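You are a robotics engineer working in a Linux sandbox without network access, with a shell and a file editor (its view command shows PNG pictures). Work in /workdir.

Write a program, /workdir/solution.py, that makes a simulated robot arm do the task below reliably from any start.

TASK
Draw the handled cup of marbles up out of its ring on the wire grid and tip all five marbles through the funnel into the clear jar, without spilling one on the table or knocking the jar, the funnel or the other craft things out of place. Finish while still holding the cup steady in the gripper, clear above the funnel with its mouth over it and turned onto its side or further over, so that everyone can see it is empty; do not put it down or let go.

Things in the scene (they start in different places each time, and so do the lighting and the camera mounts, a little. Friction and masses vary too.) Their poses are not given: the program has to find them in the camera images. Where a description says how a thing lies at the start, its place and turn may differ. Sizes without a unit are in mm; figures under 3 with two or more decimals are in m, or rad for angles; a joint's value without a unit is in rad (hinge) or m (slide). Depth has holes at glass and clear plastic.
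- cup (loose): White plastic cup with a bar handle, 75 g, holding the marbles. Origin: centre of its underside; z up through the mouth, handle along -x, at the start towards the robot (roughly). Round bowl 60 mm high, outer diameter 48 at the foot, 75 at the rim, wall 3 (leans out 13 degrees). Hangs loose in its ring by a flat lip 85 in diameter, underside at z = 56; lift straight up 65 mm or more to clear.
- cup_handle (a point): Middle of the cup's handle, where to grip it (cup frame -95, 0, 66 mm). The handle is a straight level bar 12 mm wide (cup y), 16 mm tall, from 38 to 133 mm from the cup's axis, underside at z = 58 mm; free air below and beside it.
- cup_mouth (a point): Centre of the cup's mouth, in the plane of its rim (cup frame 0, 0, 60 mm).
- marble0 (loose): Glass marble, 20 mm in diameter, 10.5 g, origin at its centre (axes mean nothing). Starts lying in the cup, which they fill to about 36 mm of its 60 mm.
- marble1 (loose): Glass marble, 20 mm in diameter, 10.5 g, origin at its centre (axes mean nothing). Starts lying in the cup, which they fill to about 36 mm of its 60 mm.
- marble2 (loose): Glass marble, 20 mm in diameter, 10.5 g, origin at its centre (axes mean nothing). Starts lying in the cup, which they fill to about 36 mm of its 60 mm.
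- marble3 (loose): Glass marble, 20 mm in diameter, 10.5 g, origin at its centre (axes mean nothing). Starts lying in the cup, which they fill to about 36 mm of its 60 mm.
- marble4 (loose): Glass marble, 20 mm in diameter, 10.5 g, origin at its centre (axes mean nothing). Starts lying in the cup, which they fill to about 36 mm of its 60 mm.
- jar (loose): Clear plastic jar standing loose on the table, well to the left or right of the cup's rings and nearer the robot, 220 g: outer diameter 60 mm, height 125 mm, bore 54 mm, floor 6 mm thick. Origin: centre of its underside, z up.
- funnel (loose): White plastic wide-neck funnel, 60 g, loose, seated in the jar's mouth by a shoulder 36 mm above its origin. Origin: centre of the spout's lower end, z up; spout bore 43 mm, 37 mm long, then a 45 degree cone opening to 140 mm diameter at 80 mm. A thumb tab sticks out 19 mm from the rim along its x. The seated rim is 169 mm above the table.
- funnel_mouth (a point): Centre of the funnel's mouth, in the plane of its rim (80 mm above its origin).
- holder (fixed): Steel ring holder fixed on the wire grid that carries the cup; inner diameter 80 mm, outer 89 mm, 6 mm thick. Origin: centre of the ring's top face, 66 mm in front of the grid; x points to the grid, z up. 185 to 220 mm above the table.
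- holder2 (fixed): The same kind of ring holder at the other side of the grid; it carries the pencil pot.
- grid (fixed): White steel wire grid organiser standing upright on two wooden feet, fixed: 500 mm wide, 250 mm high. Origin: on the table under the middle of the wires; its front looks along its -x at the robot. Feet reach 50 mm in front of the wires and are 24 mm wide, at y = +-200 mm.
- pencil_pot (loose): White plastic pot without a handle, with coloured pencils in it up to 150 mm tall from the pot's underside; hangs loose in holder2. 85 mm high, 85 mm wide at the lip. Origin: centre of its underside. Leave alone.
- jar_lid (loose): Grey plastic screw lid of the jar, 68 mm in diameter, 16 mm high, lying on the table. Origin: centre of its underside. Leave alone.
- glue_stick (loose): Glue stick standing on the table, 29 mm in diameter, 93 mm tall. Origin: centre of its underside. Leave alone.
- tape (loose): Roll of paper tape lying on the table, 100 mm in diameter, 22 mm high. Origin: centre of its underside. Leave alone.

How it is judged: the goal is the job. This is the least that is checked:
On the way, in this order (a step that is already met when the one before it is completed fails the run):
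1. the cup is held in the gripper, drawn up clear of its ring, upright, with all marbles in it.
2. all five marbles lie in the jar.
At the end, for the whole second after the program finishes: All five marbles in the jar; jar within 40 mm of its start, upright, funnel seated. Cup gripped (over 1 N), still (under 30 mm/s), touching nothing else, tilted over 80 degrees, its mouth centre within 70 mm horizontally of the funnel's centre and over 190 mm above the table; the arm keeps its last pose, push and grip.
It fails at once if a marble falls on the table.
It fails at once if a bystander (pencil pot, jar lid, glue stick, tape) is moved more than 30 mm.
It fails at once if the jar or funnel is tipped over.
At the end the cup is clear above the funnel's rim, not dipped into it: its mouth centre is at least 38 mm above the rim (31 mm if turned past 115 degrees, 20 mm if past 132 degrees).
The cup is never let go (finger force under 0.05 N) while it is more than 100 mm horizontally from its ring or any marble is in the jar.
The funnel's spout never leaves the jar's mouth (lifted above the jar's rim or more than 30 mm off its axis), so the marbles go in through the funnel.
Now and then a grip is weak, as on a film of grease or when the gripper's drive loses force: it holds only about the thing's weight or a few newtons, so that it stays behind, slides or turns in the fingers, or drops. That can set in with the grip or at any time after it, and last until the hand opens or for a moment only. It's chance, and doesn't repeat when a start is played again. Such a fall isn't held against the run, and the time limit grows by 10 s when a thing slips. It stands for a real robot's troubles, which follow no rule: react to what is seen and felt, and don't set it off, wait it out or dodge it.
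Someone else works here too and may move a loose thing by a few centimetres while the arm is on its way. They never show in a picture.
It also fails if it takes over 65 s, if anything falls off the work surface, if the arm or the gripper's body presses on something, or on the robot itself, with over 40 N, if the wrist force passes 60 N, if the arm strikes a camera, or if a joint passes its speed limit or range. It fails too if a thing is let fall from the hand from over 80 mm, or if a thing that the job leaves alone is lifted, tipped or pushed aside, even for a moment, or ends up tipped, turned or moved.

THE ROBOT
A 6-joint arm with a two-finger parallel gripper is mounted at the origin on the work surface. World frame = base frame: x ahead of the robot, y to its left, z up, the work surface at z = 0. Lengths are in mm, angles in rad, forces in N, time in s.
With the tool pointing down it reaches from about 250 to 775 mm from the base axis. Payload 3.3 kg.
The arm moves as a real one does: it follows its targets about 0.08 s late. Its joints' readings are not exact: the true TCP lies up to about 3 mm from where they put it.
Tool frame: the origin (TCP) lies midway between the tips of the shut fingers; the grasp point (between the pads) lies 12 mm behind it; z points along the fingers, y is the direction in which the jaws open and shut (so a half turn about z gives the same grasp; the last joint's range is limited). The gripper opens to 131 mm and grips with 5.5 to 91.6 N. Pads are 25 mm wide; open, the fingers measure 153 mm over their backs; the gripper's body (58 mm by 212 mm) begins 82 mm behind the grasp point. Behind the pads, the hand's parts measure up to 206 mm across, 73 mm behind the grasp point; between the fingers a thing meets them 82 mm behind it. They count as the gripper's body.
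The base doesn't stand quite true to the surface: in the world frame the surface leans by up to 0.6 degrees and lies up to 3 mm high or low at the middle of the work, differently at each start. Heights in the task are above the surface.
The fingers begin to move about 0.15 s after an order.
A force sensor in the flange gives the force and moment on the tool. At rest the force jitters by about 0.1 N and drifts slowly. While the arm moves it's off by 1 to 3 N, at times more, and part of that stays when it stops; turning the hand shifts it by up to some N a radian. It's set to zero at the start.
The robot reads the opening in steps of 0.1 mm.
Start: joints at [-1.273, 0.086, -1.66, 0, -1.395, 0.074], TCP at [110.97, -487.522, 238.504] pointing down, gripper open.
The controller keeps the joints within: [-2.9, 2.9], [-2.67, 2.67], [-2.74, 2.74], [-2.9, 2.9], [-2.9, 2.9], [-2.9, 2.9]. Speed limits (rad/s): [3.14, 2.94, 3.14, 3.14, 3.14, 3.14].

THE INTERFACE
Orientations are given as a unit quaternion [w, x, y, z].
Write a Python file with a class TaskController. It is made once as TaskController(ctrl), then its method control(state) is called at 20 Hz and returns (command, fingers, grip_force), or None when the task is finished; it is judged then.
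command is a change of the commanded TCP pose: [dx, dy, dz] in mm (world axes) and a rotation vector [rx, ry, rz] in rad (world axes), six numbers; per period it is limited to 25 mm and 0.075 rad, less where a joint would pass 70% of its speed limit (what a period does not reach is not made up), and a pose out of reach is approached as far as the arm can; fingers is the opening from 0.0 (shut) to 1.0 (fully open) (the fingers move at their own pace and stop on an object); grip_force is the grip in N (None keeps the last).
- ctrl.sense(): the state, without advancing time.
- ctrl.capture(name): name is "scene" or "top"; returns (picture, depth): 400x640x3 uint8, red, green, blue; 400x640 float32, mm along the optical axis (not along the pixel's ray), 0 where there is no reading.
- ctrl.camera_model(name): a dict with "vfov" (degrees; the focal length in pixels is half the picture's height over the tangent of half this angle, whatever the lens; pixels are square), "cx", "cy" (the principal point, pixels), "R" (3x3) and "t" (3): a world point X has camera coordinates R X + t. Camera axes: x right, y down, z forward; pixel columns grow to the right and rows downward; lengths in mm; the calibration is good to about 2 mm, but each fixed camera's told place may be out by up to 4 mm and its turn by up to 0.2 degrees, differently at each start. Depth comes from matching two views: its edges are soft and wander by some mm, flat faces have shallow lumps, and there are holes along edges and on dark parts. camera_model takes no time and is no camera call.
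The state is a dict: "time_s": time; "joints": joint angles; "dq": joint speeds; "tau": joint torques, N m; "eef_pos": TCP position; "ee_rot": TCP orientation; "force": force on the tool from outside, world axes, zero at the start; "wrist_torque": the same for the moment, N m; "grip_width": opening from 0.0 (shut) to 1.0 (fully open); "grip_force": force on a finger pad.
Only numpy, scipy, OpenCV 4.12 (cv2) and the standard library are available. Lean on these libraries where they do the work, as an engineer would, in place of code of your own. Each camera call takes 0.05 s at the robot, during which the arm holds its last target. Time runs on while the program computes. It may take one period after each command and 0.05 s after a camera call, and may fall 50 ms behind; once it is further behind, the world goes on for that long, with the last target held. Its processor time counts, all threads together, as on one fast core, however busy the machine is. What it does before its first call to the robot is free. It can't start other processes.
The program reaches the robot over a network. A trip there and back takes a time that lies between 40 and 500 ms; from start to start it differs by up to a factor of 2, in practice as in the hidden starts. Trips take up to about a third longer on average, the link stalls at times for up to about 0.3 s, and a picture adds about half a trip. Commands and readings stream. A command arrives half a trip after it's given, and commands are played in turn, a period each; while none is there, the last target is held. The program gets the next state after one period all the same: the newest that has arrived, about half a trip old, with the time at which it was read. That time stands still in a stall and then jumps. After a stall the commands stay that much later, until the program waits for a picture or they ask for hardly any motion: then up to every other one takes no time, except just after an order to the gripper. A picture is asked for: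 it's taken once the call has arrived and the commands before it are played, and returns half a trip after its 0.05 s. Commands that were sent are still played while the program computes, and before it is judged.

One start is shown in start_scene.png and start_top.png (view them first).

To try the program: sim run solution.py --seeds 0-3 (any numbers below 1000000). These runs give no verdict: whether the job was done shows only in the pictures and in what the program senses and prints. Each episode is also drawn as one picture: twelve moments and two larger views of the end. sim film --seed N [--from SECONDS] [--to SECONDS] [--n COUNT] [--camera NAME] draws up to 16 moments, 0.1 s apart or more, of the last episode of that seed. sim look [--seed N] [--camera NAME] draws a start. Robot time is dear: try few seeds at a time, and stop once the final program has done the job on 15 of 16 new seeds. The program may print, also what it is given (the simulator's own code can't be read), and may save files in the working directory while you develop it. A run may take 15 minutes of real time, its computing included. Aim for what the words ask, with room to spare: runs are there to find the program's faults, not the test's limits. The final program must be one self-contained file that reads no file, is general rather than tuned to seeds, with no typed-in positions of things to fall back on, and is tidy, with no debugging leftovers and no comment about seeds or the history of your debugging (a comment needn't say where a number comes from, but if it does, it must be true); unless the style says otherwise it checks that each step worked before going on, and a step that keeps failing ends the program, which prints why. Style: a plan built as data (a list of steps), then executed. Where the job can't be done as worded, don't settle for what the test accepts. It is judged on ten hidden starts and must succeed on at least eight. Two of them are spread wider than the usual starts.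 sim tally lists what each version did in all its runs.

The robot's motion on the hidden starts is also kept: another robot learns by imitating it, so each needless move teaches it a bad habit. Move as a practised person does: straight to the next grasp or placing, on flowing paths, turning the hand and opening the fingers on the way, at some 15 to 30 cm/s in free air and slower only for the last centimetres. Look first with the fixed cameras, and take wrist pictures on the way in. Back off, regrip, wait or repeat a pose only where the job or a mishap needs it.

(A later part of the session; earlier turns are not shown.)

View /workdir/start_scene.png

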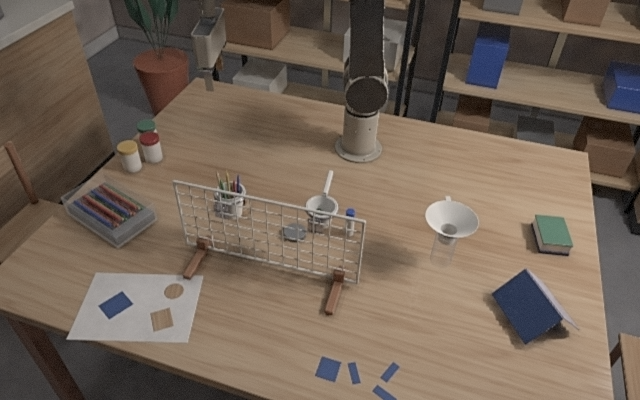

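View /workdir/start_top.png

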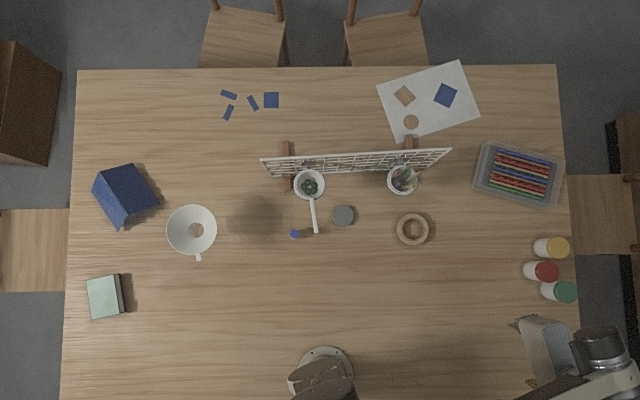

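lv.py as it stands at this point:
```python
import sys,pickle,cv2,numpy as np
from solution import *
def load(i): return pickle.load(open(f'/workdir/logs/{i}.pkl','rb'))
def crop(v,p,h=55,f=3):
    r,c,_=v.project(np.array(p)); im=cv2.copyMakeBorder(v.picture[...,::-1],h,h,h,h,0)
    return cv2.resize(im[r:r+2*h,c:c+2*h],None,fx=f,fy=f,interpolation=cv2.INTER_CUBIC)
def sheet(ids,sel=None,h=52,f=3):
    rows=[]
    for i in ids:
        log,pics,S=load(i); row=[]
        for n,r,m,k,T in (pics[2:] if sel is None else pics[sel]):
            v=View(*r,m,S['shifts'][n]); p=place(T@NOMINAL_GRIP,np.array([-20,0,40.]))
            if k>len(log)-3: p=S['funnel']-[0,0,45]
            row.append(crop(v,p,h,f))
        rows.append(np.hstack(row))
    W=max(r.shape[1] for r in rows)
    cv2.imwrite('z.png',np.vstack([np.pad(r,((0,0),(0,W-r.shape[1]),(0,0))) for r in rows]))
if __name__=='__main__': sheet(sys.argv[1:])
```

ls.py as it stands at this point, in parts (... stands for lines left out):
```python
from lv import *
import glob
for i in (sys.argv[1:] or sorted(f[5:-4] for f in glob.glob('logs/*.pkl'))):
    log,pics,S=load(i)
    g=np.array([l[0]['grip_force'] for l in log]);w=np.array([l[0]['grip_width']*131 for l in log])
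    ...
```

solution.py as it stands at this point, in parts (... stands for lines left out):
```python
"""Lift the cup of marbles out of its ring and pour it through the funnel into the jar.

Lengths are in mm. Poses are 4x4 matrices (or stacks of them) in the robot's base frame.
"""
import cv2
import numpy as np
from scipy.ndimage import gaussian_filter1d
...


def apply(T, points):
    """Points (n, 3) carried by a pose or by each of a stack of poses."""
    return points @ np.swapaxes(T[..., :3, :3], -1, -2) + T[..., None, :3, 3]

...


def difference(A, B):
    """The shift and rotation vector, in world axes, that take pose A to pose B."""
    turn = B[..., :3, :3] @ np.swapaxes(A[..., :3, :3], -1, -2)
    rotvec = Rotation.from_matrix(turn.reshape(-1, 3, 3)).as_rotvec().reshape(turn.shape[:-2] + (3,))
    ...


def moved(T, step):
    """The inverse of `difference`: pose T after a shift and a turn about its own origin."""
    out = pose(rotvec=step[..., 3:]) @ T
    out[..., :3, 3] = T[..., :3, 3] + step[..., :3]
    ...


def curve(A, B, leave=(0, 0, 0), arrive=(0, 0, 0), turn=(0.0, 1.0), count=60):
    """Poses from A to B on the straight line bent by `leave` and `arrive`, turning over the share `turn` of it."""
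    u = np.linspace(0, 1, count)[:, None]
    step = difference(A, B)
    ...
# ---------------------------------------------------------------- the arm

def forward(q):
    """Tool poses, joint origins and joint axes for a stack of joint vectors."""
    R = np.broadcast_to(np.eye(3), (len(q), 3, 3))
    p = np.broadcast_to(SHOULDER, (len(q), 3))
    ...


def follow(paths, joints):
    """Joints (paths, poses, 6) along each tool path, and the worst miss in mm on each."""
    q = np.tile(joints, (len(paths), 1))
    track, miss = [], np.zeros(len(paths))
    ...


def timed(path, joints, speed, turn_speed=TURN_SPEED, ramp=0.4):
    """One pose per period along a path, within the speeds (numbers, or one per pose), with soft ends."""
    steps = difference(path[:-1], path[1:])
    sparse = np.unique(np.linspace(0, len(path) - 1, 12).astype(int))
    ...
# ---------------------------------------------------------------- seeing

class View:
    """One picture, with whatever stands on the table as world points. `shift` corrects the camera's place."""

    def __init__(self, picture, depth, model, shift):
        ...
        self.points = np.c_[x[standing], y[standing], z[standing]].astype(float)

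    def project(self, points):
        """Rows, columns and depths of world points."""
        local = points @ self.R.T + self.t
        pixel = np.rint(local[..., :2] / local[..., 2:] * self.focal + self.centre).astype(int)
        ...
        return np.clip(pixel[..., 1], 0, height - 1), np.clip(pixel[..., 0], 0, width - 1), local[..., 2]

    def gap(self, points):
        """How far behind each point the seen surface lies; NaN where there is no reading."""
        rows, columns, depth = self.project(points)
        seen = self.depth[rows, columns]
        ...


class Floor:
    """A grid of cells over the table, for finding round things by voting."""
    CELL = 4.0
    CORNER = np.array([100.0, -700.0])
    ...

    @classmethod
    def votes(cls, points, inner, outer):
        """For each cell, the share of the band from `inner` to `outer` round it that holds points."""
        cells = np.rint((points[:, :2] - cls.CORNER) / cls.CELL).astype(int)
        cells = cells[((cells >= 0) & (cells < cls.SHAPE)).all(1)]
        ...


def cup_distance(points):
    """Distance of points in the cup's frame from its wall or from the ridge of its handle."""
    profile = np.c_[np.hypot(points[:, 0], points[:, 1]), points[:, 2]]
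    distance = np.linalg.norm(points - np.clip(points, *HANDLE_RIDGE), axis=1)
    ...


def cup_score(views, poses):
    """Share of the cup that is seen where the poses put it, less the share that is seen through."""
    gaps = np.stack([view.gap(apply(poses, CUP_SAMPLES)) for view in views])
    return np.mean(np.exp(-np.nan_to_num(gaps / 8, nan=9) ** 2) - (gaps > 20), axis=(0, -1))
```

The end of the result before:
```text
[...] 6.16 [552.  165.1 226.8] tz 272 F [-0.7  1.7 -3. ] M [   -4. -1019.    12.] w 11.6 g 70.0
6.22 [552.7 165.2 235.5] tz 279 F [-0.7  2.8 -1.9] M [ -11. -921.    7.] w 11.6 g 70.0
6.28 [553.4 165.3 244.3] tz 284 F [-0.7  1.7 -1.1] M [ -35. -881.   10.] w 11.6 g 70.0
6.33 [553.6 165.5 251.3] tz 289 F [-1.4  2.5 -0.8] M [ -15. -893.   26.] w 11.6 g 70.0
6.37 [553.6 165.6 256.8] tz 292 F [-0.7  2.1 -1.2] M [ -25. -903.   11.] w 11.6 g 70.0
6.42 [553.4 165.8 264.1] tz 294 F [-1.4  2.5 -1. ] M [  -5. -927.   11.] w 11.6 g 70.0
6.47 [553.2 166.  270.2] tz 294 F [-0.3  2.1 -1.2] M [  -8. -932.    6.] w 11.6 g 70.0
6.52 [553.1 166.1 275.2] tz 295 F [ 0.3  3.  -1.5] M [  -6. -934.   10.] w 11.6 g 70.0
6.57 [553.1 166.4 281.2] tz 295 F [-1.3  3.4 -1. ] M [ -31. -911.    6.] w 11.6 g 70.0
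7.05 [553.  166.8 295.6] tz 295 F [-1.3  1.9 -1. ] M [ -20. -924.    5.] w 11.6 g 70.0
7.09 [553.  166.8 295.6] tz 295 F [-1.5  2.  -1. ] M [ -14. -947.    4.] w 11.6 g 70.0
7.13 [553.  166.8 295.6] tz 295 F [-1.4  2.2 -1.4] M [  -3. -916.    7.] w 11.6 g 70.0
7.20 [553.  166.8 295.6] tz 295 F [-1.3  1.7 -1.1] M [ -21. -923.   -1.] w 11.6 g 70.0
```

```bash
cd /workdir; cat > solution.py <<'E'
"""Lift the cup of marbles out of its ring and pour it through the funnel into the jar.

The job is the list PLAN at the end of the file: each step is a motion, a check, and what to do if the check fails.
Lengths are in mm. Poses are 4x4 matrices (or stacks of them) in the robot's base frame.
"""
from collections import Counter, namedtuple

import cv2
import numpy as np
from scipy.ndimage import gaussian_filter1d
from scipy.optimize import least_squares
from scipy.spatial import cKDTree
from scipy.spatial.transform import Rotation

cv2.setNumThreads(1)

PERIOD = 0.05
UP = np.array([0.0, 0.0, 1.0])

# The things. Points of the cup are in the cup's frame.
CUP_MOUTH = np.array([0.0, 0.0, 60.0])
CUP_LIP_Z = 56.0
CUP_OUTLINE = np.array([[0, 1.5], [22.5, 1.5], [36, 58.5], [41, 58.5]])
HANDLE_RIDGE = np.array([[-131.0, 0.0, 71.0], [-40.0, 0.0, 71.0]])
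HANDLE_GRIP = np.array([-87.0, 0.0, 66.0])
HANDLE_WIDTH = 12.0
RING_HEIGHTS = (185.0, 220.0)
FUNNEL_RIM_Z = 169.0
FUNNEL_RADIUS = 70.0

# The arm: the axis of each joint and the link that follows it.
SHOULDER = np.array([0.0, 0.0, 278.99])
JOINT_AXES = np.array([[0, 0, 1], [0, 1, 0], [0, -1, 0], [0, 0, 1], [0, -1, 0], [0, 0, 1]], float)
LINKS = np.array([[0, 0, 0], [0, 13.48, 391.76], [0, 0, 472.2], [0, -50.44, 0], [0, 0, 0], [0, 0, 348.3]])
JOINT_LIMITS = np.array([2.9, 2.67, 2.74, 2.9, 2.9, 2.9])
FULL_OPENING = 131.0
PAD_OFFSET = 12.0

# How the job is done.
GRASP_PITCH = np.radians(33)      # the hand leans back from the vertical, so the top camera sees the cup
OPENING = 56.0
GRIP_FORCE = 85.0
STANDOFF = 40.0
LIFT = 85.0
POUR_BEARING = np.radians(65)     # where the marbles leave, measured round the rim from opposite the handle
READY_TILT = np.radians(35)
FINAL_TILT = np.radians(108)
FREE_SPEED = 280.0
CARRY_SPEED = 250.0
NEAR_SPEED = 120.0
TURN_SPEED = 1.0
JOINT_SPEED = 1.5


# ---------------------------------------------------------------- geometry

def pose(position=(0, 0, 0), rotvec=(0, 0, 0)):
    position, rotvec = np.broadcast_arrays(np.asarray(position, float), np.asarray(rotvec, float))
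    T = np.zeros(position.shape[:-1] + (4, 4))
    T[..., :3, :3] = Rotation.from_rotvec(rotvec.reshape(-1, 3).copy()).as_matrix().reshape(T.shape[:-2] + (3, 3))
    T[..., :3, 3] = position
    T[..., 3, 3] = 1.0
    return T


def apply(T, points):
    """Points (n, 3) carried by a pose or by each of a stack of poses."""
    return points @ np.swapaxes(T[..., :3, :3], -1, -2) + T[..., None, :3, 3]


def place(T, point):
    return T[..., :3, :3] @ point + T[..., :3, 3]


def difference(A, B):
    """The shift and rotation vector, in world axes, that take pose A to pose B."""
    turn = B[..., :3, :3] @ np.swapaxes(A[..., :3, :3], -1, -2)
    rotvec = Rotation.from_matrix(turn.reshape(-1, 3, 3)).as_rotvec().reshape(turn.shape[:-2] + (3,))
    return np.concatenate([B[..., :3, 3] - A[..., :3, 3], rotvec], -1)


def moved(T, step):
    """The inverse of `difference`: pose T after a shift and a turn about its own origin."""
    out = pose(rotvec=step[..., 3:]) @ T
    out[..., :3, 3] = T[..., :3, 3] + step[..., :3]
    return out


def distance(a, b):
    return np.linalg.norm(a - b, axis=-1)


def unit(v):
    return v / np.maximum(np.linalg.norm(v, axis=-1, keepdims=True), 1e-9)


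def tilt_of(T):
    return np.arccos(np.clip(T[..., 2, 2], -1, 1))


def heading_of(T):
    return np.arctan2(T[1, 0], T[0, 0])


def ease(u, start=0.0, end=1.0):
    u = np.clip((u - start) / (end - start), 0, 1)
    return u * u * (3 - 2 * u)


def curve(A, B, leave=(0, 0, 0), arrive=(0, 0, 0), turn=(0.0, 1.0), count=40):
    """Poses from A to B on the straight line bent by `leave` and `arrive`, turning over the share `turn` of it."""
    u = np.linspace(0, 1, count)[:, None]
    step = difference(A, B)
    shift = u * step[:3] + 3 * u * (1 - u) * ((1 - u) * np.asarray(leave) + u * np.asarray(arrive))
    return moved(A, np.hstack([shift, ease(u, *turn) * step[3:]]))


# ---------------------------------------------------------------- the arm

def forward(q):
    """Tool poses, joint origins and joint axes for a stack of joint vectors."""
    R = np.broadcast_to(np.eye(3), (len(q), 3, 3))
    p = np.broadcast_to(SHOULDER, (len(q), 3))
    origins, axes = [], []
    for angle, axis, link in zip(q.T, JOINT_AXES, LINKS):
        origins.append(p)
        axes.append(R @ axis)
        R = R @ Rotation.from_rotvec(angle[:, None] * axis).as_matrix()
        p = p + R @ link
    T = pose(p)
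    T[:, :3, :3] = R * [-1, -1, 1]
    return T, np.stack(origins, 1), np.stack(axes, 1)


def follow(paths, joints):
    """Joints (paths, poses, 6) along each tool path, and the worst miss in mm on each."""
    lever = 300.0
    q = np.tile(joints, (len(paths), 1))
    track, miss = [], np.zeros(len(paths))
    for goal in np.swapaxes(paths, 0, 1):
        for _ in range(3):
            T, origins, axes = forward(q)
            error = difference(T, goal) * np.repeat([1, lever], 3)
            J = np.concatenate([np.cross(axes, T[:, None, :3, 3] - origins), lever * axes], 2)
            q = q + np.linalg.solve(J @ np.swapaxes(J, 1, 2) + 4 * np.eye(6), J @ error[..., None])[..., 0]
        miss = np.maximum(miss, np.linalg.norm(error, axis=1))
        track.append(q)
    return np.stack(track, 1), miss


def timed(path, joints, speed, turn_speed, ramp):
    """One pose per period along a path, within the speeds (numbers, or one per pose), with soft ends."""
    steps = difference(path[:-1], path[1:])
    sparse = np.unique(np.linspace(0, len(path) - 1, 10).astype(int))
    track = follow(path[None, sparse], joints)[0][0]
    joint_steps = np.repeat(np.abs(np.diff(track, axis=0)).max(1) / np.diff(sparse), np.diff(sparse))
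    spans = np.max([np.linalg.norm(steps[:, :3], axis=1) / np.broadcast_to(speed, len(path))[1:],
                    np.linalg.norm(steps[:, 3:], axis=1) / np.broadcast_to(turn_speed, len(path))[1:],
                    joint_steps / JOINT_SPEED], axis=0)
    clock = np.r_[0, np.cumsum(gaussian_filter1d(spans, 1.5, mode="nearest") + 1e-6)]
    t = np.arange(PERIOD / 2, clock[-1] + ramp, PERIOD)
    progress = np.cumsum(ease(t, 0, ramp) * ease(t[::-1], 0, ramp))
    index = np.interp(progress / progress[-1] * clock[-1], clock, np.arange(len(path)))
    whole = np.minimum(index.astype(int), len(steps) - 1)
    return moved(path[whole], (index - whole)[:, None] * steps[whole])


# ---------------------------------------------------------------- seeing

class View:
    """One picture, with whatever stands on the table as world points. `shift` corrects the camera's place."""

    def __init__(self, picture, depth, model, shift):
        self.picture, self.depth = picture, depth
        self.R = np.asarray(model["R"])
        self.t = np.asarray(model["t"]) - self.R @ shift
        self.focal = depth.shape[0] / 2 / np.tan(np.radians(model["vfov"]) / 2)
        self.centre = np.array([model["cx"], model["cy"]])
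        right = (np.arange(depth.shape[1]) - self.centre[0]) / self.focal
        down = (np.arange(depth.shape[0]) - self.centre[1]) / self.focal
        x, y, z = (depth * (np.float32(down * b + c)[:, None] + np.float32(right * a)) + np.float32(eye)
                   for eye, (a, b, c) in zip(-self.R.T @ self.t, self.R.T))
        standing = (depth > 0) & (x > 150) & (x < 900) & (np.abs(y) < 700) & (z > 40)
        self.points = np.c_[x[standing], y[standing], z[standing]].astype(float)

    def project(self, points):
        """Rows, columns and depths of world points."""
        local = points @ self.R.T + self.t
        pixel = np.rint(local[..., :2] / local[..., 2:] * self.focal + self.centre).astype(int)
        height, width = self.depth.shape
        return np.clip(pixel[..., 1], 0, height - 1), np.clip(pixel[..., 0], 0, width - 1), local[..., 2]

    def gap(self, points):
        """How far behind each point the seen surface lies; NaN where there is no reading."""
        rows, columns, depth = self.project(points)
        seen = self.depth[rows, columns]
        return np.where(seen > 0, seen - depth, np.nan)

    def marble_area(self, points):
        """Area (mm2) of dark green within the outline of the points, and the share of it that nearer things hide."""
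        rows, columns, depth = self.project(points)
        inside = np.zeros(self.depth.shape, np.uint8)
        cv2.fillConvexPoly(inside, cv2.convexHull(np.c_[columns, rows].astype(np.int32)), 1)
        red, green, blue = cv2.blur(self.picture, (3, 3))[inside > 0].astype(float).T
        seen = self.depth[inside > 0]
        hidden = (seen > 0) & (seen < depth.min() - 40)
        marble = (green > red) & (green > 1.08 * blue) & (green < 100) & ~hidden
        return marble.sum() * (depth.mean() / self.focal) ** 2, hidden.mean()


class Ballot:
    """A grid of cells over the table, for finding round things by voting."""
    CELL = 4.0
    CORNER = np.array([100.0, -700.0])
    SHAPE = (210, 350)

    @classmethod
    def votes(cls, points, inner, outer):
        """For each cell, the share of the band from `inner` to `outer` round it that holds points."""
        cells = np.rint((points[:, :2] - cls.CORNER) / cls.CELL).astype(int)
        cells = cells[((cells >= 0) & (cells < cls.SHAPE)).all(1)]
        filled = np.zeros(cls.SHAPE, np.float32)
        filled[cells[:, 0], cells[:, 1]] = 1
        reach = int(outer / cls.CELL) + 1
        radius = np.hypot(*np.mgrid[-reach:reach + 1, -reach:reach + 1]) * cls.CELL
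        band = ((radius >= inner) & (radius <= outer)).astype(np.float32)
        return cv2.filter2D(filled, -1, band / band.sum(), borderType=cv2.BORDER_CONSTANT)

    @classmethod
    def peaks(cls, votes, count):
        votes = votes.copy()
        for _ in range(count):
            column, row = cv2.minMaxLoc(votes)[3]
            yield cls.CORNER + cls.CELL * np.array([row, column])
            cv2.circle(votes, (column, row), 10, 0, -1)


def between(points, low, high):
    return points[(points[:, 2] > low) & (points[:, 2] < high)]


def rings(profile, count=24):
    """Points on circles about the z axis, one circle for each (radius, z)."""
    angle = np.linspace(0, 2 * np.pi, count, endpoint=False)
    return np.vstack([np.c_[r * np.cos(angle), r * np.sin(angle), np.full(count, z)] for r, z in profile])


def find_funnel(views):
    """The centre of the funnel's mouth, from the inside of its 45 degree cone, or None."""
    points = between(np.vstack([view.points for view in views]), FUNNEL_RIM_Z - 42, FUNNEL_RIM_Z + 2)
    votes = sum(Ballot.votes(between(points, FUNNEL_RIM_Z - drop - 4, FUNNEL_RIM_Z - drop + 4),
                             FUNNEL_RADIUS - drop - 7, FUNNEL_RADIUS - drop + 3) for drop in (6, 14, 22, 30))

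    def off_cone(mouth, near):
        return distance(near[:, :2], mouth[:2]) - (FUNNEL_RADIUS - 2 + near[:, 2] - mouth[2])

    best, support = None, 250
    for centre in Ballot.peaks(votes, 2):
        near = points[distance(points[:, :2], centre) < FUNNEL_RADIUS - 4]
        if len(near) > support:
            fit = least_squares(off_cone, np.r_[centre, FUNNEL_RIM_Z], args=(near,), loss="cauchy", f_scale=4, ftol=1e-4)
            inliers = np.sum(np.abs(fit.fun) < 6)
            if inliers > support and abs(fit.x[2] - FUNNEL_RIM_Z) < 15:
                best, support = fit.x, inliers
    return best


CUP_SAMPLES = np.vstack([rings([(23, 4), (28, 24), (32, 42), (35, 54), (38, 60)]),
                         np.linspace([-128, 0, 72], [-46, 0, 72], 40)])
# Relative to the funnel's mouth: where marbles would stick, and where they come to lie.
FUNNEL_THROAT = rings([(24, -40), (32, -20)])
JAR_BOTTOM = rings([(30, 6 - FUNNEL_RIM_Z), (30, 45 - FUNNEL_RIM_Z)])


def cup_distance(points):
    """Distance of points in the cup's frame from its wall or from the ridge of its handle."""
    profile = np.c_[np.hypot(points[:, 0], points[:, 1]), points[:, 2]]
    nearest = distance(points, np.clip(points, *HANDLE_RIDGE))
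    for a, b in zip(CUP_OUTLINE, CUP_OUTLINE[1:]):
        along = np.clip((profile - a) @ (b - a) / np.sum((b - a) ** 2), 0, 1)
        nearest = np.minimum(nearest, distance(profile, a + along[:, None] * (b - a)))
    return nearest


def cup_score(views, poses):
    """Share of the cup that is seen where the poses put it, less the share that is seen through."""
    gaps = np.stack([view.gap(apply(poses, CUP_SAMPLES)) for view in views])
    return np.mean(np.exp(-np.nan_to_num(gaps / 8, nan=9) ** 2) - (gaps > 20), axis=(0, -1))


def fit_cup(views, model, guesses, slack, least_score):
    """The best of the guesses for `model` (parameters -> cup pose), refined by about `slack`; None if it fits badly."""
    guesses, slack = np.array(guesses, float), np.array(slack, float)
    values = start = guesses[np.argmax(cup_score(views, model(guesses)))]
    points = np.vstack([view.points for view in views])
    points = points[distance(points, place(model(start), CUP_MOUTH)) < 150]

    def residuals(x, near):
        return np.r_[cup_distance(apply(np.linalg.inv(model(x)), near)), 3 * (x - start) / slack]

    for reach in (12, 7):
        near = points[cup_distance(apply(np.linalg.inv(model(values)), points)) < reach]
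        values = least_squares(residuals, values, args=(near,), loss="soft_l1", f_scale=2, x_scale=slack,
                               ftol=1e-3, max_nfev=10).x
    return values if cup_score(views, model(values)) > least_score else None


def hanging(values):
    """The cup's pose from its mouth's x, y and z, its heading and, if given, its forward tilt."""
    droop = values[..., 4:] * [0, 1, 0] if values.shape[-1] > 4 else np.zeros(3)
    return pose(values[..., :3], values[..., 3:4] * UP) @ pose(rotvec=droop) @ pose(-CUP_MOUTH)


def find_hanging_cup(top):
    """The pose of the cup upright in its ring, or None: the round rim from which a thin bar sticks out."""
    points = between(top.points, RING_HEIGHTS[0] - 25, RING_HEIGHTS[1] + 35)
    guesses = []
    for centre in Ballot.peaks(Ballot.votes(points, 28, 42) - Ballot.votes(points, 50, 60), 4):
        rim = points[np.abs(distance(points[:, :2], centre) - 37) < 5, 2]
        if len(rim) > 20:
            guesses += [(*centre, z, heading) for z in np.percentile(rim, 75) + np.array([0, 7])
                        for heading in np.radians(np.arange(-90, 90, 2.5))]
    values = fit_cup([top], hanging, guesses, [10, 10, 10, 0.2], 0.3) if guesses else None
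    return None if values is None else hanging(values)


def refind_hanging_cup(top, seat):
    """The pose of the cup, which may have turned or tipped in the ring since it sat at `seat`, or None."""
    mouth = place(seat, CUP_MOUTH)
    guesses = [(*(mouth + 40 * abs(droop) * UP), heading_of(seat) + turn, droop)
               for turn in np.radians(np.arange(-45, 46, 3)) for droop in np.radians(np.arange(-10, 31, 5))]
    values = fit_cup([top], hanging, guesses, [10, 10, 10, 0.2, 0.1], 0.2)
    if values is None:
        return None
    return hanging(values if abs(values[4]) > np.radians(4) else values[:4])


def slipped(values):
    """The cup's pose, in its own frame, after a slide (x, y, z) and a forward droop between the pads."""
    return pose(values[..., :3] + HANDLE_GRIP, values[..., 3:] * [0, 1, 0]) @ pose(-HANDLE_GRIP)


def find_slip(views, expected):
    """How the held cup lies off its expected pose, as values for `slipped`, or None."""
    guesses = [(slide, aside, 0, droop) for slide in (0, 12, 24) for aside in (-5, 0, 5)
               for droop in np.radians(np.arange(-40, 95, 5))]
    return fit_cup(views, lambda values: expected @ slipped(values), guesses, [5, 3, 3, 0.1], 0.15)


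# ---------------------------------------------------------------- planning

# The cup's pose in the tool's frame.
NOMINAL_GRIP = np.linalg.inv(pose(HANDLE_GRIP, [0, -GRASP_PITCH, 0]) @ pose(rotvec=[np.pi, 0, 0])
                             @ pose([0, 0, PAD_OFFSET]))

# Balls (x, y, z, radius) that cover the hand, in the tool's frame, and the cup, in its own.
HAND_BALLS = np.array([[0, 0, -15, 22], [0, 0, -55, 35], [0, 0, -260, 55], [0, 0, -348, 75]]
                      + [[0, y, z, 40] for y in (-80, 0, 80) for z in (-115, -185)], float)
CUP_BALLS = np.array([[0, 0, 20, 30], [0, 0, 55, 43], [-65, 0, 66, 12]], float)
WRIST_RADIUS = 75.0
BASE_RADIUS = 110.0


def obstacles(points, cup, funnel):
    """A search tree of the solid space under the seen points, without the arm, the funnel and the cup's handle."""
    local = apply(np.linalg.inv(cup), points)
    from_cup = np.hypot(local[:, 0], local[:, 1])
    handle = (from_cup > 46) & (from_cup < 150) & (local[:, 0] < 0) & (np.abs(local[:, 1]) < 18)
    arm = (points[:, 0] < 260) | (points[:, 2] > 320)
    keep = ~handle & ~arm & (distance(points[:, :2], funnel[:2]) > FUNNEL_RADIUS + 28)
    # Pencils are too thin for the depth camera, so the tall things beside the cup count as tall as pencils can be.
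    heights = np.where((points[:, 2] > 180) & (from_cup > 55), 300.0, points[:, 2])[keep]
    cells, index = np.unique(np.rint(points[keep, :2] / 12) @ [1, 1j], return_inverse=True)
    tops = np.zeros(len(cells))
    np.maximum.at(tops, index, heights)
    solid = np.vstack([np.c_[12 * cells.real, 12 * cells.imag, tops - drop] for drop in range(0, 300, 20)])
    return cKDTree(solid[solid[:, 2] > 20])


def over_funnel(funnel, cups):
    """The tilted cups, each shifted so that its low lip is over the funnel's middle.

    At the ready tilt the cup is so high that it would clear the funnel even if it swung down in the fingers;
    by the time the marbles roll, the lip is a finger's width above the rim.
    """
    tilt = tilt_of(cups)[..., None]
    height = 112 - 56 * ease(tilt, READY_TILT, np.radians(74)) + 5 * ease(tilt, np.radians(92), FINAL_TILT)
    mouth = funnel - 20 * unit(cups[..., :3, 2] * [1, 1, 0]) + height * UP
    return pose(mouth - place(cups, CUP_MOUTH)) @ cups


def tipped(cup, tilt):
    """The cup tipped on, the way it already leans, to each tilt."""
    return pose(rotvec=np.asarray(tilt - tilt_of(cup))[..., None] * unit(np.cross(UP, cup[:3, 2]))) @ cup


def laid_flat(cup):
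    """The cup just past level with one pad under its handle, where it lies however weak the grip."""
    jaws = cup[:3, 1] * np.sign(cup[2, 1])
    return tipped(pose(rotvec=np.arccos(jaws[2]) * unit(np.cross(jaws, UP))) @ cup, np.radians(95))


def ready_pose(funnel, heading, side):
    """The cup above the funnel, leaning to its left (side 1) or right (side -1) and a little forwards."""
    bearing = heading + side * POUR_BEARING
    lean = READY_TILT * np.array([-np.sin(bearing), np.cos(bearing), 0])
    return over_funnel(funnel, pose(rotvec=lean) @ pose(rotvec=heading * UP))


def carrying(cup, goal, swing, count=60):
    """Cup poses from `cup` to `goal`, swung towards the robot by `swing`."""
    mouth = pose(CUP_MOUTH)
    inward = -swing * unit((cup[:3, 3] + goal[:3, 3]) * [1, 1, 0])
    return curve(cup @ mouth, goal @ mouth, inward + 15 * UP, 0.5 * inward, (0.1, 1.0), count) @ pose(-CUP_MOUTH)


def clearances(cups, tools, wrists, funnel, solid):
    """The least free space round the hand, the wrist and the cup at each pose."""
    balls = np.concatenate([apply(tools, HAND_BALLS[:, :3]), wrists[..., None, :], apply(cups, CUP_BALLS[:, :3])], -2)
    radii = np.r_[HAND_BALLS[:, 3], WRIST_RADIUS, CUP_BALLS[:, 3]]
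    to_funnel = np.hypot(np.maximum(distance(balls[..., :2], funnel[:2]) - FUNNEL_RADIUS - 20, 0),
                         np.maximum(balls[..., 2] - funnel[2], 0))
    to_funnel[..., -len(CUP_BALLS):] = np.inf
    to_things = solid.query(balls, distance_upper_bound=120)[0]
    to_base = np.hypot(balls[..., 0], balls[..., 1]) - BASE_RADIUS
    return (np.min([to_things, to_funnel, to_base, balls[..., 2]], axis=0) - radii).min(-1)


def plan_carry(cup, grip, joints, funnel, solid):
    """Cup poses of the shortest carry that, with its pour, keeps clear of things and of the arm's limits."""
    radial = np.arctan2(funnel[1], funnel[0])
    goals = [ready_pose(funnel, radial + turn, side) for turn in np.radians(np.arange(-60, 61, 20)) for side in (-1, 1)]
    pours = [over_funnel(funnel, tipped(goal, np.linspace(READY_TILT, FINAL_TILT, 5))) for goal in goals]
    options = [(pour, swing) for pour in pours for swing in (20, 70, 130, 200)]
    cups = np.array([np.concatenate([carrying(cup, pour[0], swing, 11)[:-1], pour]) for pour, swing in options])
    tools = cups @ np.linalg.inv(grip)
    track, miss = follow(tools, joints)
    wrists = forward(track.reshape(-1, 6))[1][:, 3].reshape(track.shape[:2] + (3,))
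    clearance = clearances(cups, tools, wrists, funnel, solid)
    # The cup starts close to the grid, so the room asked for grows as it leaves.
    wanted = np.minimum(clearance[:, :1] + 0.15 * distance(cups[..., :3, 3], cup[:3, 3]), 30)
    cost = (np.linalg.norm(np.diff(track, axis=1), axis=2).sum(1)
            + np.linalg.norm(np.diff(cups[..., :3, 3], axis=1), axis=2).sum(1) / 200
            + np.sum((np.maximum(wanted - clearance, 0) / 10) ** 2, axis=1)
            + 20 * np.maximum(np.abs(track) - (JOINT_LIMITS - 0.25), 0).max(1).sum(1)
            + 10 * np.maximum(0.45 - np.abs(track[..., 4]), 0).max(1)
            + np.maximum(miss - 2, 0))
    pour, swing = options[np.argmin(cost)]
    DEBUG(swing=swing, cost=cost.min(), clear=clearance[np.argmin(cost)].round(), q=track[np.argmin(cost)])
    return carrying(cup, pour[0], swing)


def DEBUG(**k):
    pass


# ---------------------------------------------------------------- doing

class TaskController:
    """Runs PLAN. Motions are generators of commands; checks return what is wrong, or None."""

    def __init__(self, ctrl):
        self.ctrl = ctrl
        self.state = None
        self.target = None          # the commanded tool pose
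        self.opening = FULL_OPENING
        self.force = GRIP_FORCE
        self.shifts = {"top": np.zeros(3), "scene": np.zeros(3)}
        self.seat = None            # the cup's pose in its ring, as first seen
        self.cup = None             # the cup's pose in its ring, as last seen
        self.funnel = None          # the centre of the funnel's mouth
        self.solid = None
        self.grip = NOMINAL_GRIP
        self.interrupted = False    # the last motion was cut short
        self.unsure_grip = False    # the cup has turned in the fingers since it left the ring
        self.scene = None           # the latest view from the scene camera
        self.commands = self.execute(PLAN)

    def control(self, state):
        self.state = state
        return next(self.commands, None)

    def execute(self, plan):
        names = [step.name for step in plan]
        failures = Counter()
        self.target = self.tool()
        index = 0
        while index < len(plan):
            step = plan[index]
            DEBUG(step=step.name, t=self.state["time_s"])
            if step.motion:
                yield from step.motion(self)
            problem = step.check(self)
            if problem is None:
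                index += 1
                continue
            failures[step.name] += 1
            print(f"{self.state['time_s']:.1f} s, {step.name}: {problem}.")
            if failures[step.name] >= step.tries or not (step.recoverable is None or step.recoverable(self)):
                print(f"Giving up: step '{step.name}' failed {failures[step.name]} time(s).")
                return
            if step.recovery:
                yield from step.recovery(self)
            index = names.index(step.resume)
        print("Done: the cup is held empty over the funnel.")

    # What is felt and seen

    def tool(self):
        return pose(self.state["eef_pos"], Rotation.from_quat(np.roll(self.state["ee_rot"], -1)).as_rotvec())

    def width(self):
        return self.state["grip_width"] * FULL_OPENING

    def has_handle(self):
        return abs(self.width() - HANDLE_WIDTH) < 6

    def is_firm(self):
        return self.has_handle() and self.state["grip_force"] > 0.6 * GRIP_FORCE

    def is_over_ring(self):
        return distance((self.target @ self.grip)[:2, 3], self.seat[:2, 3]) < 45

    def look(self, name):
        view = View(*self.ctrl.capture(name), self.ctrl.camera_model(name), self.shifts[name])
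        self.state = self.ctrl.sense()
        if np.abs(self.state["dq"]).max() < 0.02 and distance(self.tool()[:3, 3], self.target[:3, 3]) > 10:
            self.target = self.tool()
        return view

    def look_at_pour(self):
        """Update where the funnel is and how the cup lies in the fingers; False if either is not seen."""
        self.scene = self.look("scene")
        views = [self.scene]
        funnel, slip = find_funnel(views), find_slip(views, self.target @ self.grip)
        if funnel is None or slip is None or self.has_slipped(slip) or distance(funnel, self.funnel) > 10:
            views.append(self.look("top"))
            funnel, slip = find_funnel(views), find_slip(views, self.target @ self.grip)
        DEBUG(funnel=None if funnel is None else funnel - self.funnel, slip=slip, views=len(views))
        if funnel is not None and distance(funnel, self.funnel) > 6:
            self.funnel = funnel
        if slip is not None and self.has_slipped(slip):
            self.grip = self.grip @ slipped(slip)
            self.unsure_grip |= abs(slip[3]) > np.radians(15)
        return funnel is not None and slip is not None

    @staticmethod
    def has_slipped(slip):
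        return abs(slip[3]) > np.radians(6) or np.hypot(slip[0], slip[2]) > 12

    # Moving

    def send(self, target):
        command = difference(self.target, target)
        self.target = target
        return command, self.opening / FULL_OPENING, self.force

    def hold(self, seconds, until=lambda: False):
        for _ in range(round(seconds / PERIOD)):
            if until():
                return
            yield self.send(self.target)

    def move(self, path, speed, turn_speed=TURN_SPEED, ramp=0.4, stop=lambda: False):
        for target in timed(path, self.state["joints"], speed, turn_speed, ramp):
            self.interrupted = stop()
            if self.interrupted:
                return
            yield self.send(target)

    def grasp_pose(self):
        return self.cup @ np.linalg.inv(NOMINAL_GRIP)

    def standoff_pose(self):
        return self.grasp_pose() @ pose([0, 0, -STANDOFF])

    # The steps

    def check_survey(self):
        top = self.look("top")
        self.seat = self.cup = find_hanging_cup(top)
        self.funnel = find_funnel([top])
        if self.cup is None or self.funnel is None:
            return "the cup or the funnel is not found"
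        from_scene = find_funnel([self.look("scene")])
        if from_scene is not None and distance(from_scene, self.funnel) < 20:
            self.shifts["scene"] = self.funnel - from_scene
        self.solid = obstacles(top.points, self.cup, self.funnel)
        DEBUG(cup=self.cup[:3, 3], heading=heading_of(self.cup), funnel=self.funnel, shift=self.shifts["scene"])
        return None

    def reach(self):
        self.opening, self.force = OPENING, GRIP_FORCE
        goal = self.standoff_pose()
        arc = 0.08 * distance(goal[:3, 3], self.target[:3, 3])
        yield from self.move(curve(self.target, goal, arc * UP, -arc * goal[:3, 2], (0.0, 0.9)), FREE_SPEED, ramp=0.5)

    def check_reach(self):
        top = self.look("top")
        cup = refind_hanging_cup(top, self.seat)
        if cup is None:
            cup = find_hanging_cup(top)
        if cup is None:
            return "the cup is not seen in its ring"
        change = distance(place(cup, HANDLE_GRIP), place(self.cup, HANDLE_GRIP))
        DEBUG(change=change, tilt=tilt_of(cup), score=cup_score([top], cup))
        if change > 3:
            self.cup = cup
        return "the handle has moved" if change > 15 else None

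    def grasp(self):
        yield from self.move(curve(self.target, self.grasp_pose()), NEAR_SPEED, ramp=0.25)
        self.opening, self.grip, self.unsure_grip = 0.0, NOMINAL_GRIP, False
        yield from self.hold(2.5, until=lambda: self.width() < HANDLE_WIDTH + 2)
        yield from self.hold(0.4, until=self.is_firm)

    def check_grasp(self):
        if not self.has_handle():
            return "the handle is not between the pads"
        return None if self.is_firm() else "the grip is weak"

    def let_go(self):
        self.opening = OPENING
        yield from self.hold(2.0, until=lambda: self.width() > OPENING - 10)

    def lift(self):
        raised = hanging(np.r_[place(self.seat, CUP_MOUTH) + LIFT * UP, heading_of(self.cup)])
        yield from self.move(curve(self.target, raised @ np.linalg.inv(self.grip)), NEAR_SPEED,
                             stop=lambda: not self.is_firm())

    def check_lift(self):
        if self.interrupted:
            return "the grip gave way"
        top = self.look("top")
        expected = self.target @ self.grip
        slip = find_slip([top], expected)
        DEBUG(slip=slip, score=None if slip is None else cup_score([top], expected @ slipped(slip)))
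        if slip is None or not self.is_firm():
            return "the cup is not held"
        if self.has_slipped(slip):
            self.grip = self.grip @ slipped(slip)
        cup = self.target @ self.grip
        if apply(cup, CUP_SAMPLES)[:, 2].min() < self.seat[2, 3] + CUP_LIP_Z + 8 or tilt_of(cup) > np.radians(15):
            return "the cup has turned in the fingers"
        # The pads centre the handle, so any sideways offset that the camera sees is its disagreement with the arm.
        error = slip[1] * expected[:3, 1]
        self.shifts = {name: shift - error for name, shift in self.shifts.items()}
        self.funnel, self.seat, self.cup = self.funnel - error, pose(-error) @ self.seat, pose(-error) @ self.cup
        return None

    def put_back(self):
        """Lower the cup into its ring, bowl first, and let it settle there."""
        if self.has_handle():
            bowl = place(self.target @ self.grip, 0.5 * CUP_MOUTH)
            aim = (self.seat[:3, 3] - bowl) * [1, 1, 0]
            yield from self.move(curve(self.target, self.grasp_pose(), aim), 0.7 * NEAR_SPEED, ramp=0.3)
        yield from self.let_go()

    def carry(self):
        cups = plan_carry(self.target @ self.grip, self.grip, self.state["joints"], self.funnel, self.solid)
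        yield from self.move(cups @ np.linalg.inv(self.grip), CARRY_SPEED, ramp=0.5,
                             stop=lambda: not (self.is_firm() if self.is_over_ring() else self.has_handle()))

    def check_carry(self):
        return "the grip gave way" if self.interrupted else None

    def check_aim(self):
        seen = self.look_at_pour()
        if not self.has_handle():
            return "the cup has fallen"
        return None if seen else "the cup or the funnel is not seen"

    def pour(self):
        cup = self.target @ self.grip
        end = laid_flat(cup) if self.unsure_grip or not self.is_firm() else tipped(cup, FINAL_TILT)
        share = np.linspace(0, 1, 70)[:, None]
        cups = over_funnel(self.funnel, pose(rotvec=share * difference(cup, end)[3:]) @ cup)
        path = cups @ np.linalg.inv(self.grip)
        if tilt_of(cup) > READY_TILT + 0.25:
            # Marbles may roll at any moment, so the lip goes over the funnel before the cup tips on.
            yield from self.move(curve(self.target, path[0]), NEAR_SPEED)
        path = moved(path, (1 - ease(share, 0, 0.35)) * difference(path[0], self.target))
        # Slowly through the tilts at which the marbles roll, so that they leave gently and one after another.
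        rate = np.interp(np.degrees(tilt_of(cups)), [52, 67, 92, 102], [0.8, 0.33, 0.33, 0.5])
        yield from self.move(path, CARRY_SPEED, rate, stop=lambda: not self.has_handle())
        yield from self.hold(0.3)

    def check_pour(self):
        self.look_at_pour()
        if not self.has_handle():
            return "the cup has fallen"
        cup = self.target @ self.grip
        mouth = place(cup, CUP_MOUTH) - self.funnel
        DEBUG(tilt=np.degrees(tilt_of(cup)), mouth=mouth)
        if tilt_of(cup) < np.radians(90) or np.hypot(*mouth[:2]) > 45 or mouth[2] < 48:
            return "the cup is not on its side, clear above the funnel"
        return None

    def check_marbles(self):
        stuck, _ = self.scene.marble_area(self.funnel + FUNNEL_THROAT)
        in_jar, hidden = self.scene.marble_area(self.funnel + JAR_BOTTOM)
        DEBUG(stuck=stuck, in_jar=in_jar, hidden=hidden)
        if stuck > 150:
            return "marbles are still in the funnel"
        if hidden > 0.15:
            print("The jar is partly hidden; no marble is seen in the funnel.")
        elif in_jar < 500:
            return "the marbles are not seen in the jar"
        return None

    def wait_for_marbles(self):
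        yield from self.hold(0.7)
        self.scene = self.look("scene")


# After a failed check the recovery runs, if `recoverable` allows, and the plan resumes at the step named.
Step = namedtuple("Step", "name motion check resume recovery recoverable tries", defaults=(None, None, 3))

PLAN = [
    Step("survey", None, TaskController.check_survey, "survey"),
    Step("reach", TaskController.reach, TaskController.check_reach, "reach", tries=4),
    Step("grasp", TaskController.grasp, TaskController.check_grasp, "reach", TaskController.let_go, tries=4),
    Step("lift", TaskController.lift, TaskController.check_lift, "reach", TaskController.put_back, tries=4),
    Step("carry", TaskController.carry, TaskController.check_carry, "reach", TaskController.put_back,
         TaskController.is_over_ring),
    Step("aim", None, TaskController.check_aim, "aim", recoverable=TaskController.has_handle),
    Step("pour", TaskController.pour, TaskController.check_pour, "pour", recoverable=TaskController.has_handle),
    Step("marbles", None, TaskController.check_marbles, "marbles", TaskController.wait_for_marbles),
]
E
cat > t5.py <<'E'
from lv import *
import glob,time,solution
np.set_printoptions(precision=2,suppress=True,linewidth=220)
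OLD=np.linalg.inv(pose([-90,0,67], [0, -GRASP_PITCH, 0]) @ pose(rotvec=[np.pi, 0, 0])@ pose([0, 0, PAD_OFFSET]))
D={};solution.DEBUG=lambda **k:D.update(k)
for i in sorted(f[5:-4] for f in glob.glob('logs/*.pkl')):
    log,pics,S=load(i)
    V=[View(*r,m,S['shifts'][n]) for n,r,m,k,T in pics]; T=[p[4] for p in pics]
    c=find_hanging_cup(V[0]); f=find_funnel([V[0]]);t=time.process_time();c2=refind_hanging_cup(V[2],c);t1=time.process_time()
    print(i,'refind',place(c2,HANDLE_GRIP)-place(c,HANDLE_GRIP),tilt_of(c2).round(2),cup_score([V[2]],c2).round(2),round(t1-t,2))
    out=[]
    for k in (3,5,7):
        t=time.process_time();s=find_slip([V[k]],T[k]@OLD); out+=[s,None if s is None else cup_score([V[k]],T[k]@OLD@slipped(s)).round(2)]
    print('    ',*out,round(time.process_time()-t,2))
    print('     funnel',*[None if x is None else x-f for x in(find_funnel([V[5]]),find_funnel([V[7]]))],'marb',*[np.array(V[k].marble_area(f+P)) for k in(5,7) for P in(FUNNEL_THROAT,JAR_BOTTOM)])
    t=time.process_time();plan_carry(T[3]@OLD,OLD,log[pics[3][3]+1][0]['joints'],f,obstacles(V[0].points,c,f))
    print('     ',D['swing'],D['clear'],D['q'][-1],round(time.process_time()-t,2))
E
OMP_NUM_THREADS=1 python3 t5.py
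```

```text
218884964 refind [ 0.65 -0.38 -0.45] 0.0 0.64 0.04
     [2.03 1.43 2.97 0.  ] 0.53 [ 1.15 -3.4   2.12 -0.  ] 0.33 [-1.22 -4.03 -1.69 -0.04] 0.32 0.04
     funnel [ 1.48 -0.01  0.31] [-0.55 -2.43  0.5 ] marb [0. 0.] [0.   0.15] [0. 0.] [126.19   0.15]
      70 [16. 12. 29. 48. 42. 35. 28. 30. 35. 49. 65. 65. 65. 62. 51.] [ 1.11  0.87 -1.41 -0.94 -2.23  0.38] 0.08
218884968 refind [-0.78  1.74  0.92] 0.0 0.56 0.05
     [-0.88 -0.1   3.48 -0.01] 0.5 None None [-0.74  3.63 -8.41 -0.01] 0.32 0.05
     funnel [1.51 1.   0.39] [ 2.14 -2.35  0.24] marb [0. 0.] [0. 0.] [0.   0.01] [84.39  0.  ]
      20 [14. 18. 18. 22. 29. 37. 36. 34. 34. 38. 46. 44. 42. 42. 42.] [-1.06  0.79 -1.37  1.29 -2.03 -0.11] 0.09
218885214 refind [-0.3   0.48  0.96] 0.0 0.49 0.05
     [1.   0.62 4.51 0.03] 0.42 [-0.03 -6.78 -1.27 -0.04] 0.29 [-0.86 -8.   -5.16 -0.06] 0.42 0.05
     funnel [ 1.54 -0.08  0.54] [ 1.29 -0.72  1.07] marb [0.   0.04] [0. 0.] [0.   0.05] [0. 0.]
      130 [ 13.  20.  51.  62.  54.  47.  50.  65.  84. 128. 120. 101.  74.  62.  51.] [ 1.21  0.58 -1.92 -1.45 -1.71  0.41] 0.08
218885276 refind [-1.93  0.39  0.61] 0.0 0.43 0.07
     [2.41 6.18 5.06 0.02] 0.43 None None [ 2.48 -6.53 -5.99 -0.01] 0.28 0.05
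     funnel [ 0.91 -0.39 -0.1 ] [ 2.23 -0.36 -0.34] marb [0.   0.03] [0. 0.] [0.   0.08] [533.63   0.  ]
      20 [  7.  16.  19.  32.  51.  60.  71.  87. 132. 124. 120. 101.  74.  62.  51.] [-1.21  0.6  -1.7   1.47 -1.75 -0.21] 0.09
218983258 refind [ 0.31 -1.09 -0.62] 0.0 0.63 0.04
     [0.14 3.85 3.05 0.01] 0.5 [ 0.44 -0.23  4.09  0.01] 0.36 [-1.34 -0.4  -0.5  -0.03] 0.37 0.03
     funnel [ 0.46 -0.11 -1.18] [ 0.8  -2.61  0.05] marb [0. 0.] [0.   0.24] [0. 0.] [198.86   0.23]
      130 [ 17.  20.  40.  40.  46.  52.  59.  70.  84.  98. 114. 101.  74.  62.  51.] [ 0.27  0.45 -2.18 -1.28 -1.78  0.55] 0.09
218983326 refind [-0.02 -0.5  -0.33] 0.0 0.59 0.07
     [-0.03  0.17  3.03 -0.  ] 0.43 [-1.99  2.93  0.92 -0.05] 0.29 [-4.58  2.52 -1.41 -0.1 ] 0.25 0.04
     funnel [-0.54  0.06  1.32] [-2.02  0.24  0.18] marb [0. 0.] [0. 0.] [0. 0.] [120.55   0.  ]
      20 [  9.  20.  49.  42.  38.  41.  45.  62.  90. 122. 120. 101.  74.  62.  51.] [ 1.53  0.62 -1.85 -1.04 -2.    0.48] 0.08
218983502 refind [-0.7   0.66  1.1 ] 0.0 0.56 0.06
     [ 0.74 -0.26  4.51  0.  ] 0.52 [ 0.93 -1.07  1.55  0.01] 0.31 [-0.4   2.39 -2.82 -0.05] 0.35 0.04
     funnel [ 0.38 -1.43  0.24] [-2.12 -0.21  0.69] marb [0. 0.] [0. 0.] [0. 0.] [181.28   0.  ]
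      20 [ 10.  16.  30.  49.  38.  35.  42.  58.  80. 105. 120. 101.  74.  62.  51.] [ 1.51  0.58 -1.92 -0.99 -2.01  0.52] 0.15
218983822 refind [-0.09  0.34  0.05] 0.0 0.63 0.07
     [1.8  2.5  5.66 0.03] 0.57 [ 1.24 -2.25  1.87 -0.01] 0.44 None None 0.05
     funnel [ 0.91 -0.98  1.05] [ 1.62  0.78 -0.05] marb [0. 0.] [0.   0.06] [0. 0.] [217.8    0.06]
      200 [ 16.  11.  53.  88. 121. 133. 133. 130. 126. 123. 120. 101.  74.  62.  51.] [ 1.08  0.89 -1.38 -0.95 -2.23  0.37] 0.09
219047289 refind [-1.1  -1.08  0.16] 0.0 0.57 0.04
     [-0.14  1.63  4.04  0.02] 0.52 [-0.46 -5.18 -0.12 -0.02] 0.31 [-2.1  -6.19 -3.96 -0.05] 0.31 0.03
     funnel [-0.32 -0.38  1.22] [-0.26 -1.34 -0.43] marb [0. 0.] [0. 0.] [0. 0.] [0. 0.]
      200 [ 11.  16.  71.  51.  49.  62.  85. 116. 128. 122. 120. 101.  74.  62.  51.] [ 1.51  0.8  -1.53 -0.86 -2.22  0.46] 0.07
219050418 refind [-0.31  0.93  0.17] 0.0 0.53 0.05
     [0.57 5.46 5.92 0.1 ] 0.39 [ 3.92 -0.32  1.74  0.07] 0.32 [-0.63 -3.5   2.18 -0.  ] 0.24 0.04
     funnel [1.38 1.5  0.46] [ 1.61  0.22 -0.24] marb [0. 0.] [0. 0.] [0. 0.] [8.65 0.  ]
      200 [ 16.  10.  61.  62.  44.  38.  41.  50.  63.  78.  93. 101.  74.  62.  51.] [ 1.41  0.54 -2.   -0.91 -2.02  0.58] 0.07
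219051997 refind [-0.1   0.64  1.02] 0.0 0.59 0.05
     [2.11 1.58 5.92 0.03] 0.37 [ 1.21 -5.74  1.28 -0.02] 0.3 [ 1.4  -4.69 -6.03 -0.01] 0.31 0.07
     funnel [ 1.37  0.48 -0.99] [-0.77  1.62  0.13] marb [0. 0.] [0. 0.] [0. 0.] [0. 0.]
      70 [ 17.  10.  32.  27.  42.  59.  76. 104. 124. 123. 120. 101.  74.  62.  51.] [ 1.3   0.64 -1.8  -1.08 -2.    0.44] 0.1
219054141 refind [-0.    0.21 -0.03] 0.0 0.56 0.05
     [0.89 1.03 4.97 0.02] 0.44 [ 2.73  0.38  2.   -0.  ] 0.46 None None 0.04
     funnel [0.72 2.35 0.3 ] [0.13 0.26 0.23] marb [0. 0.] [0. 0.] [0. 0.] [233.33   0.  ]
      20 [ 7. 10. 11. 17. 24. 32. 41. 51. 62. 72. 83. 71. 62. 62. 51.] [ 1.01  0.69 -1.75 -1.11 -1.98  0.42] 0.07
```

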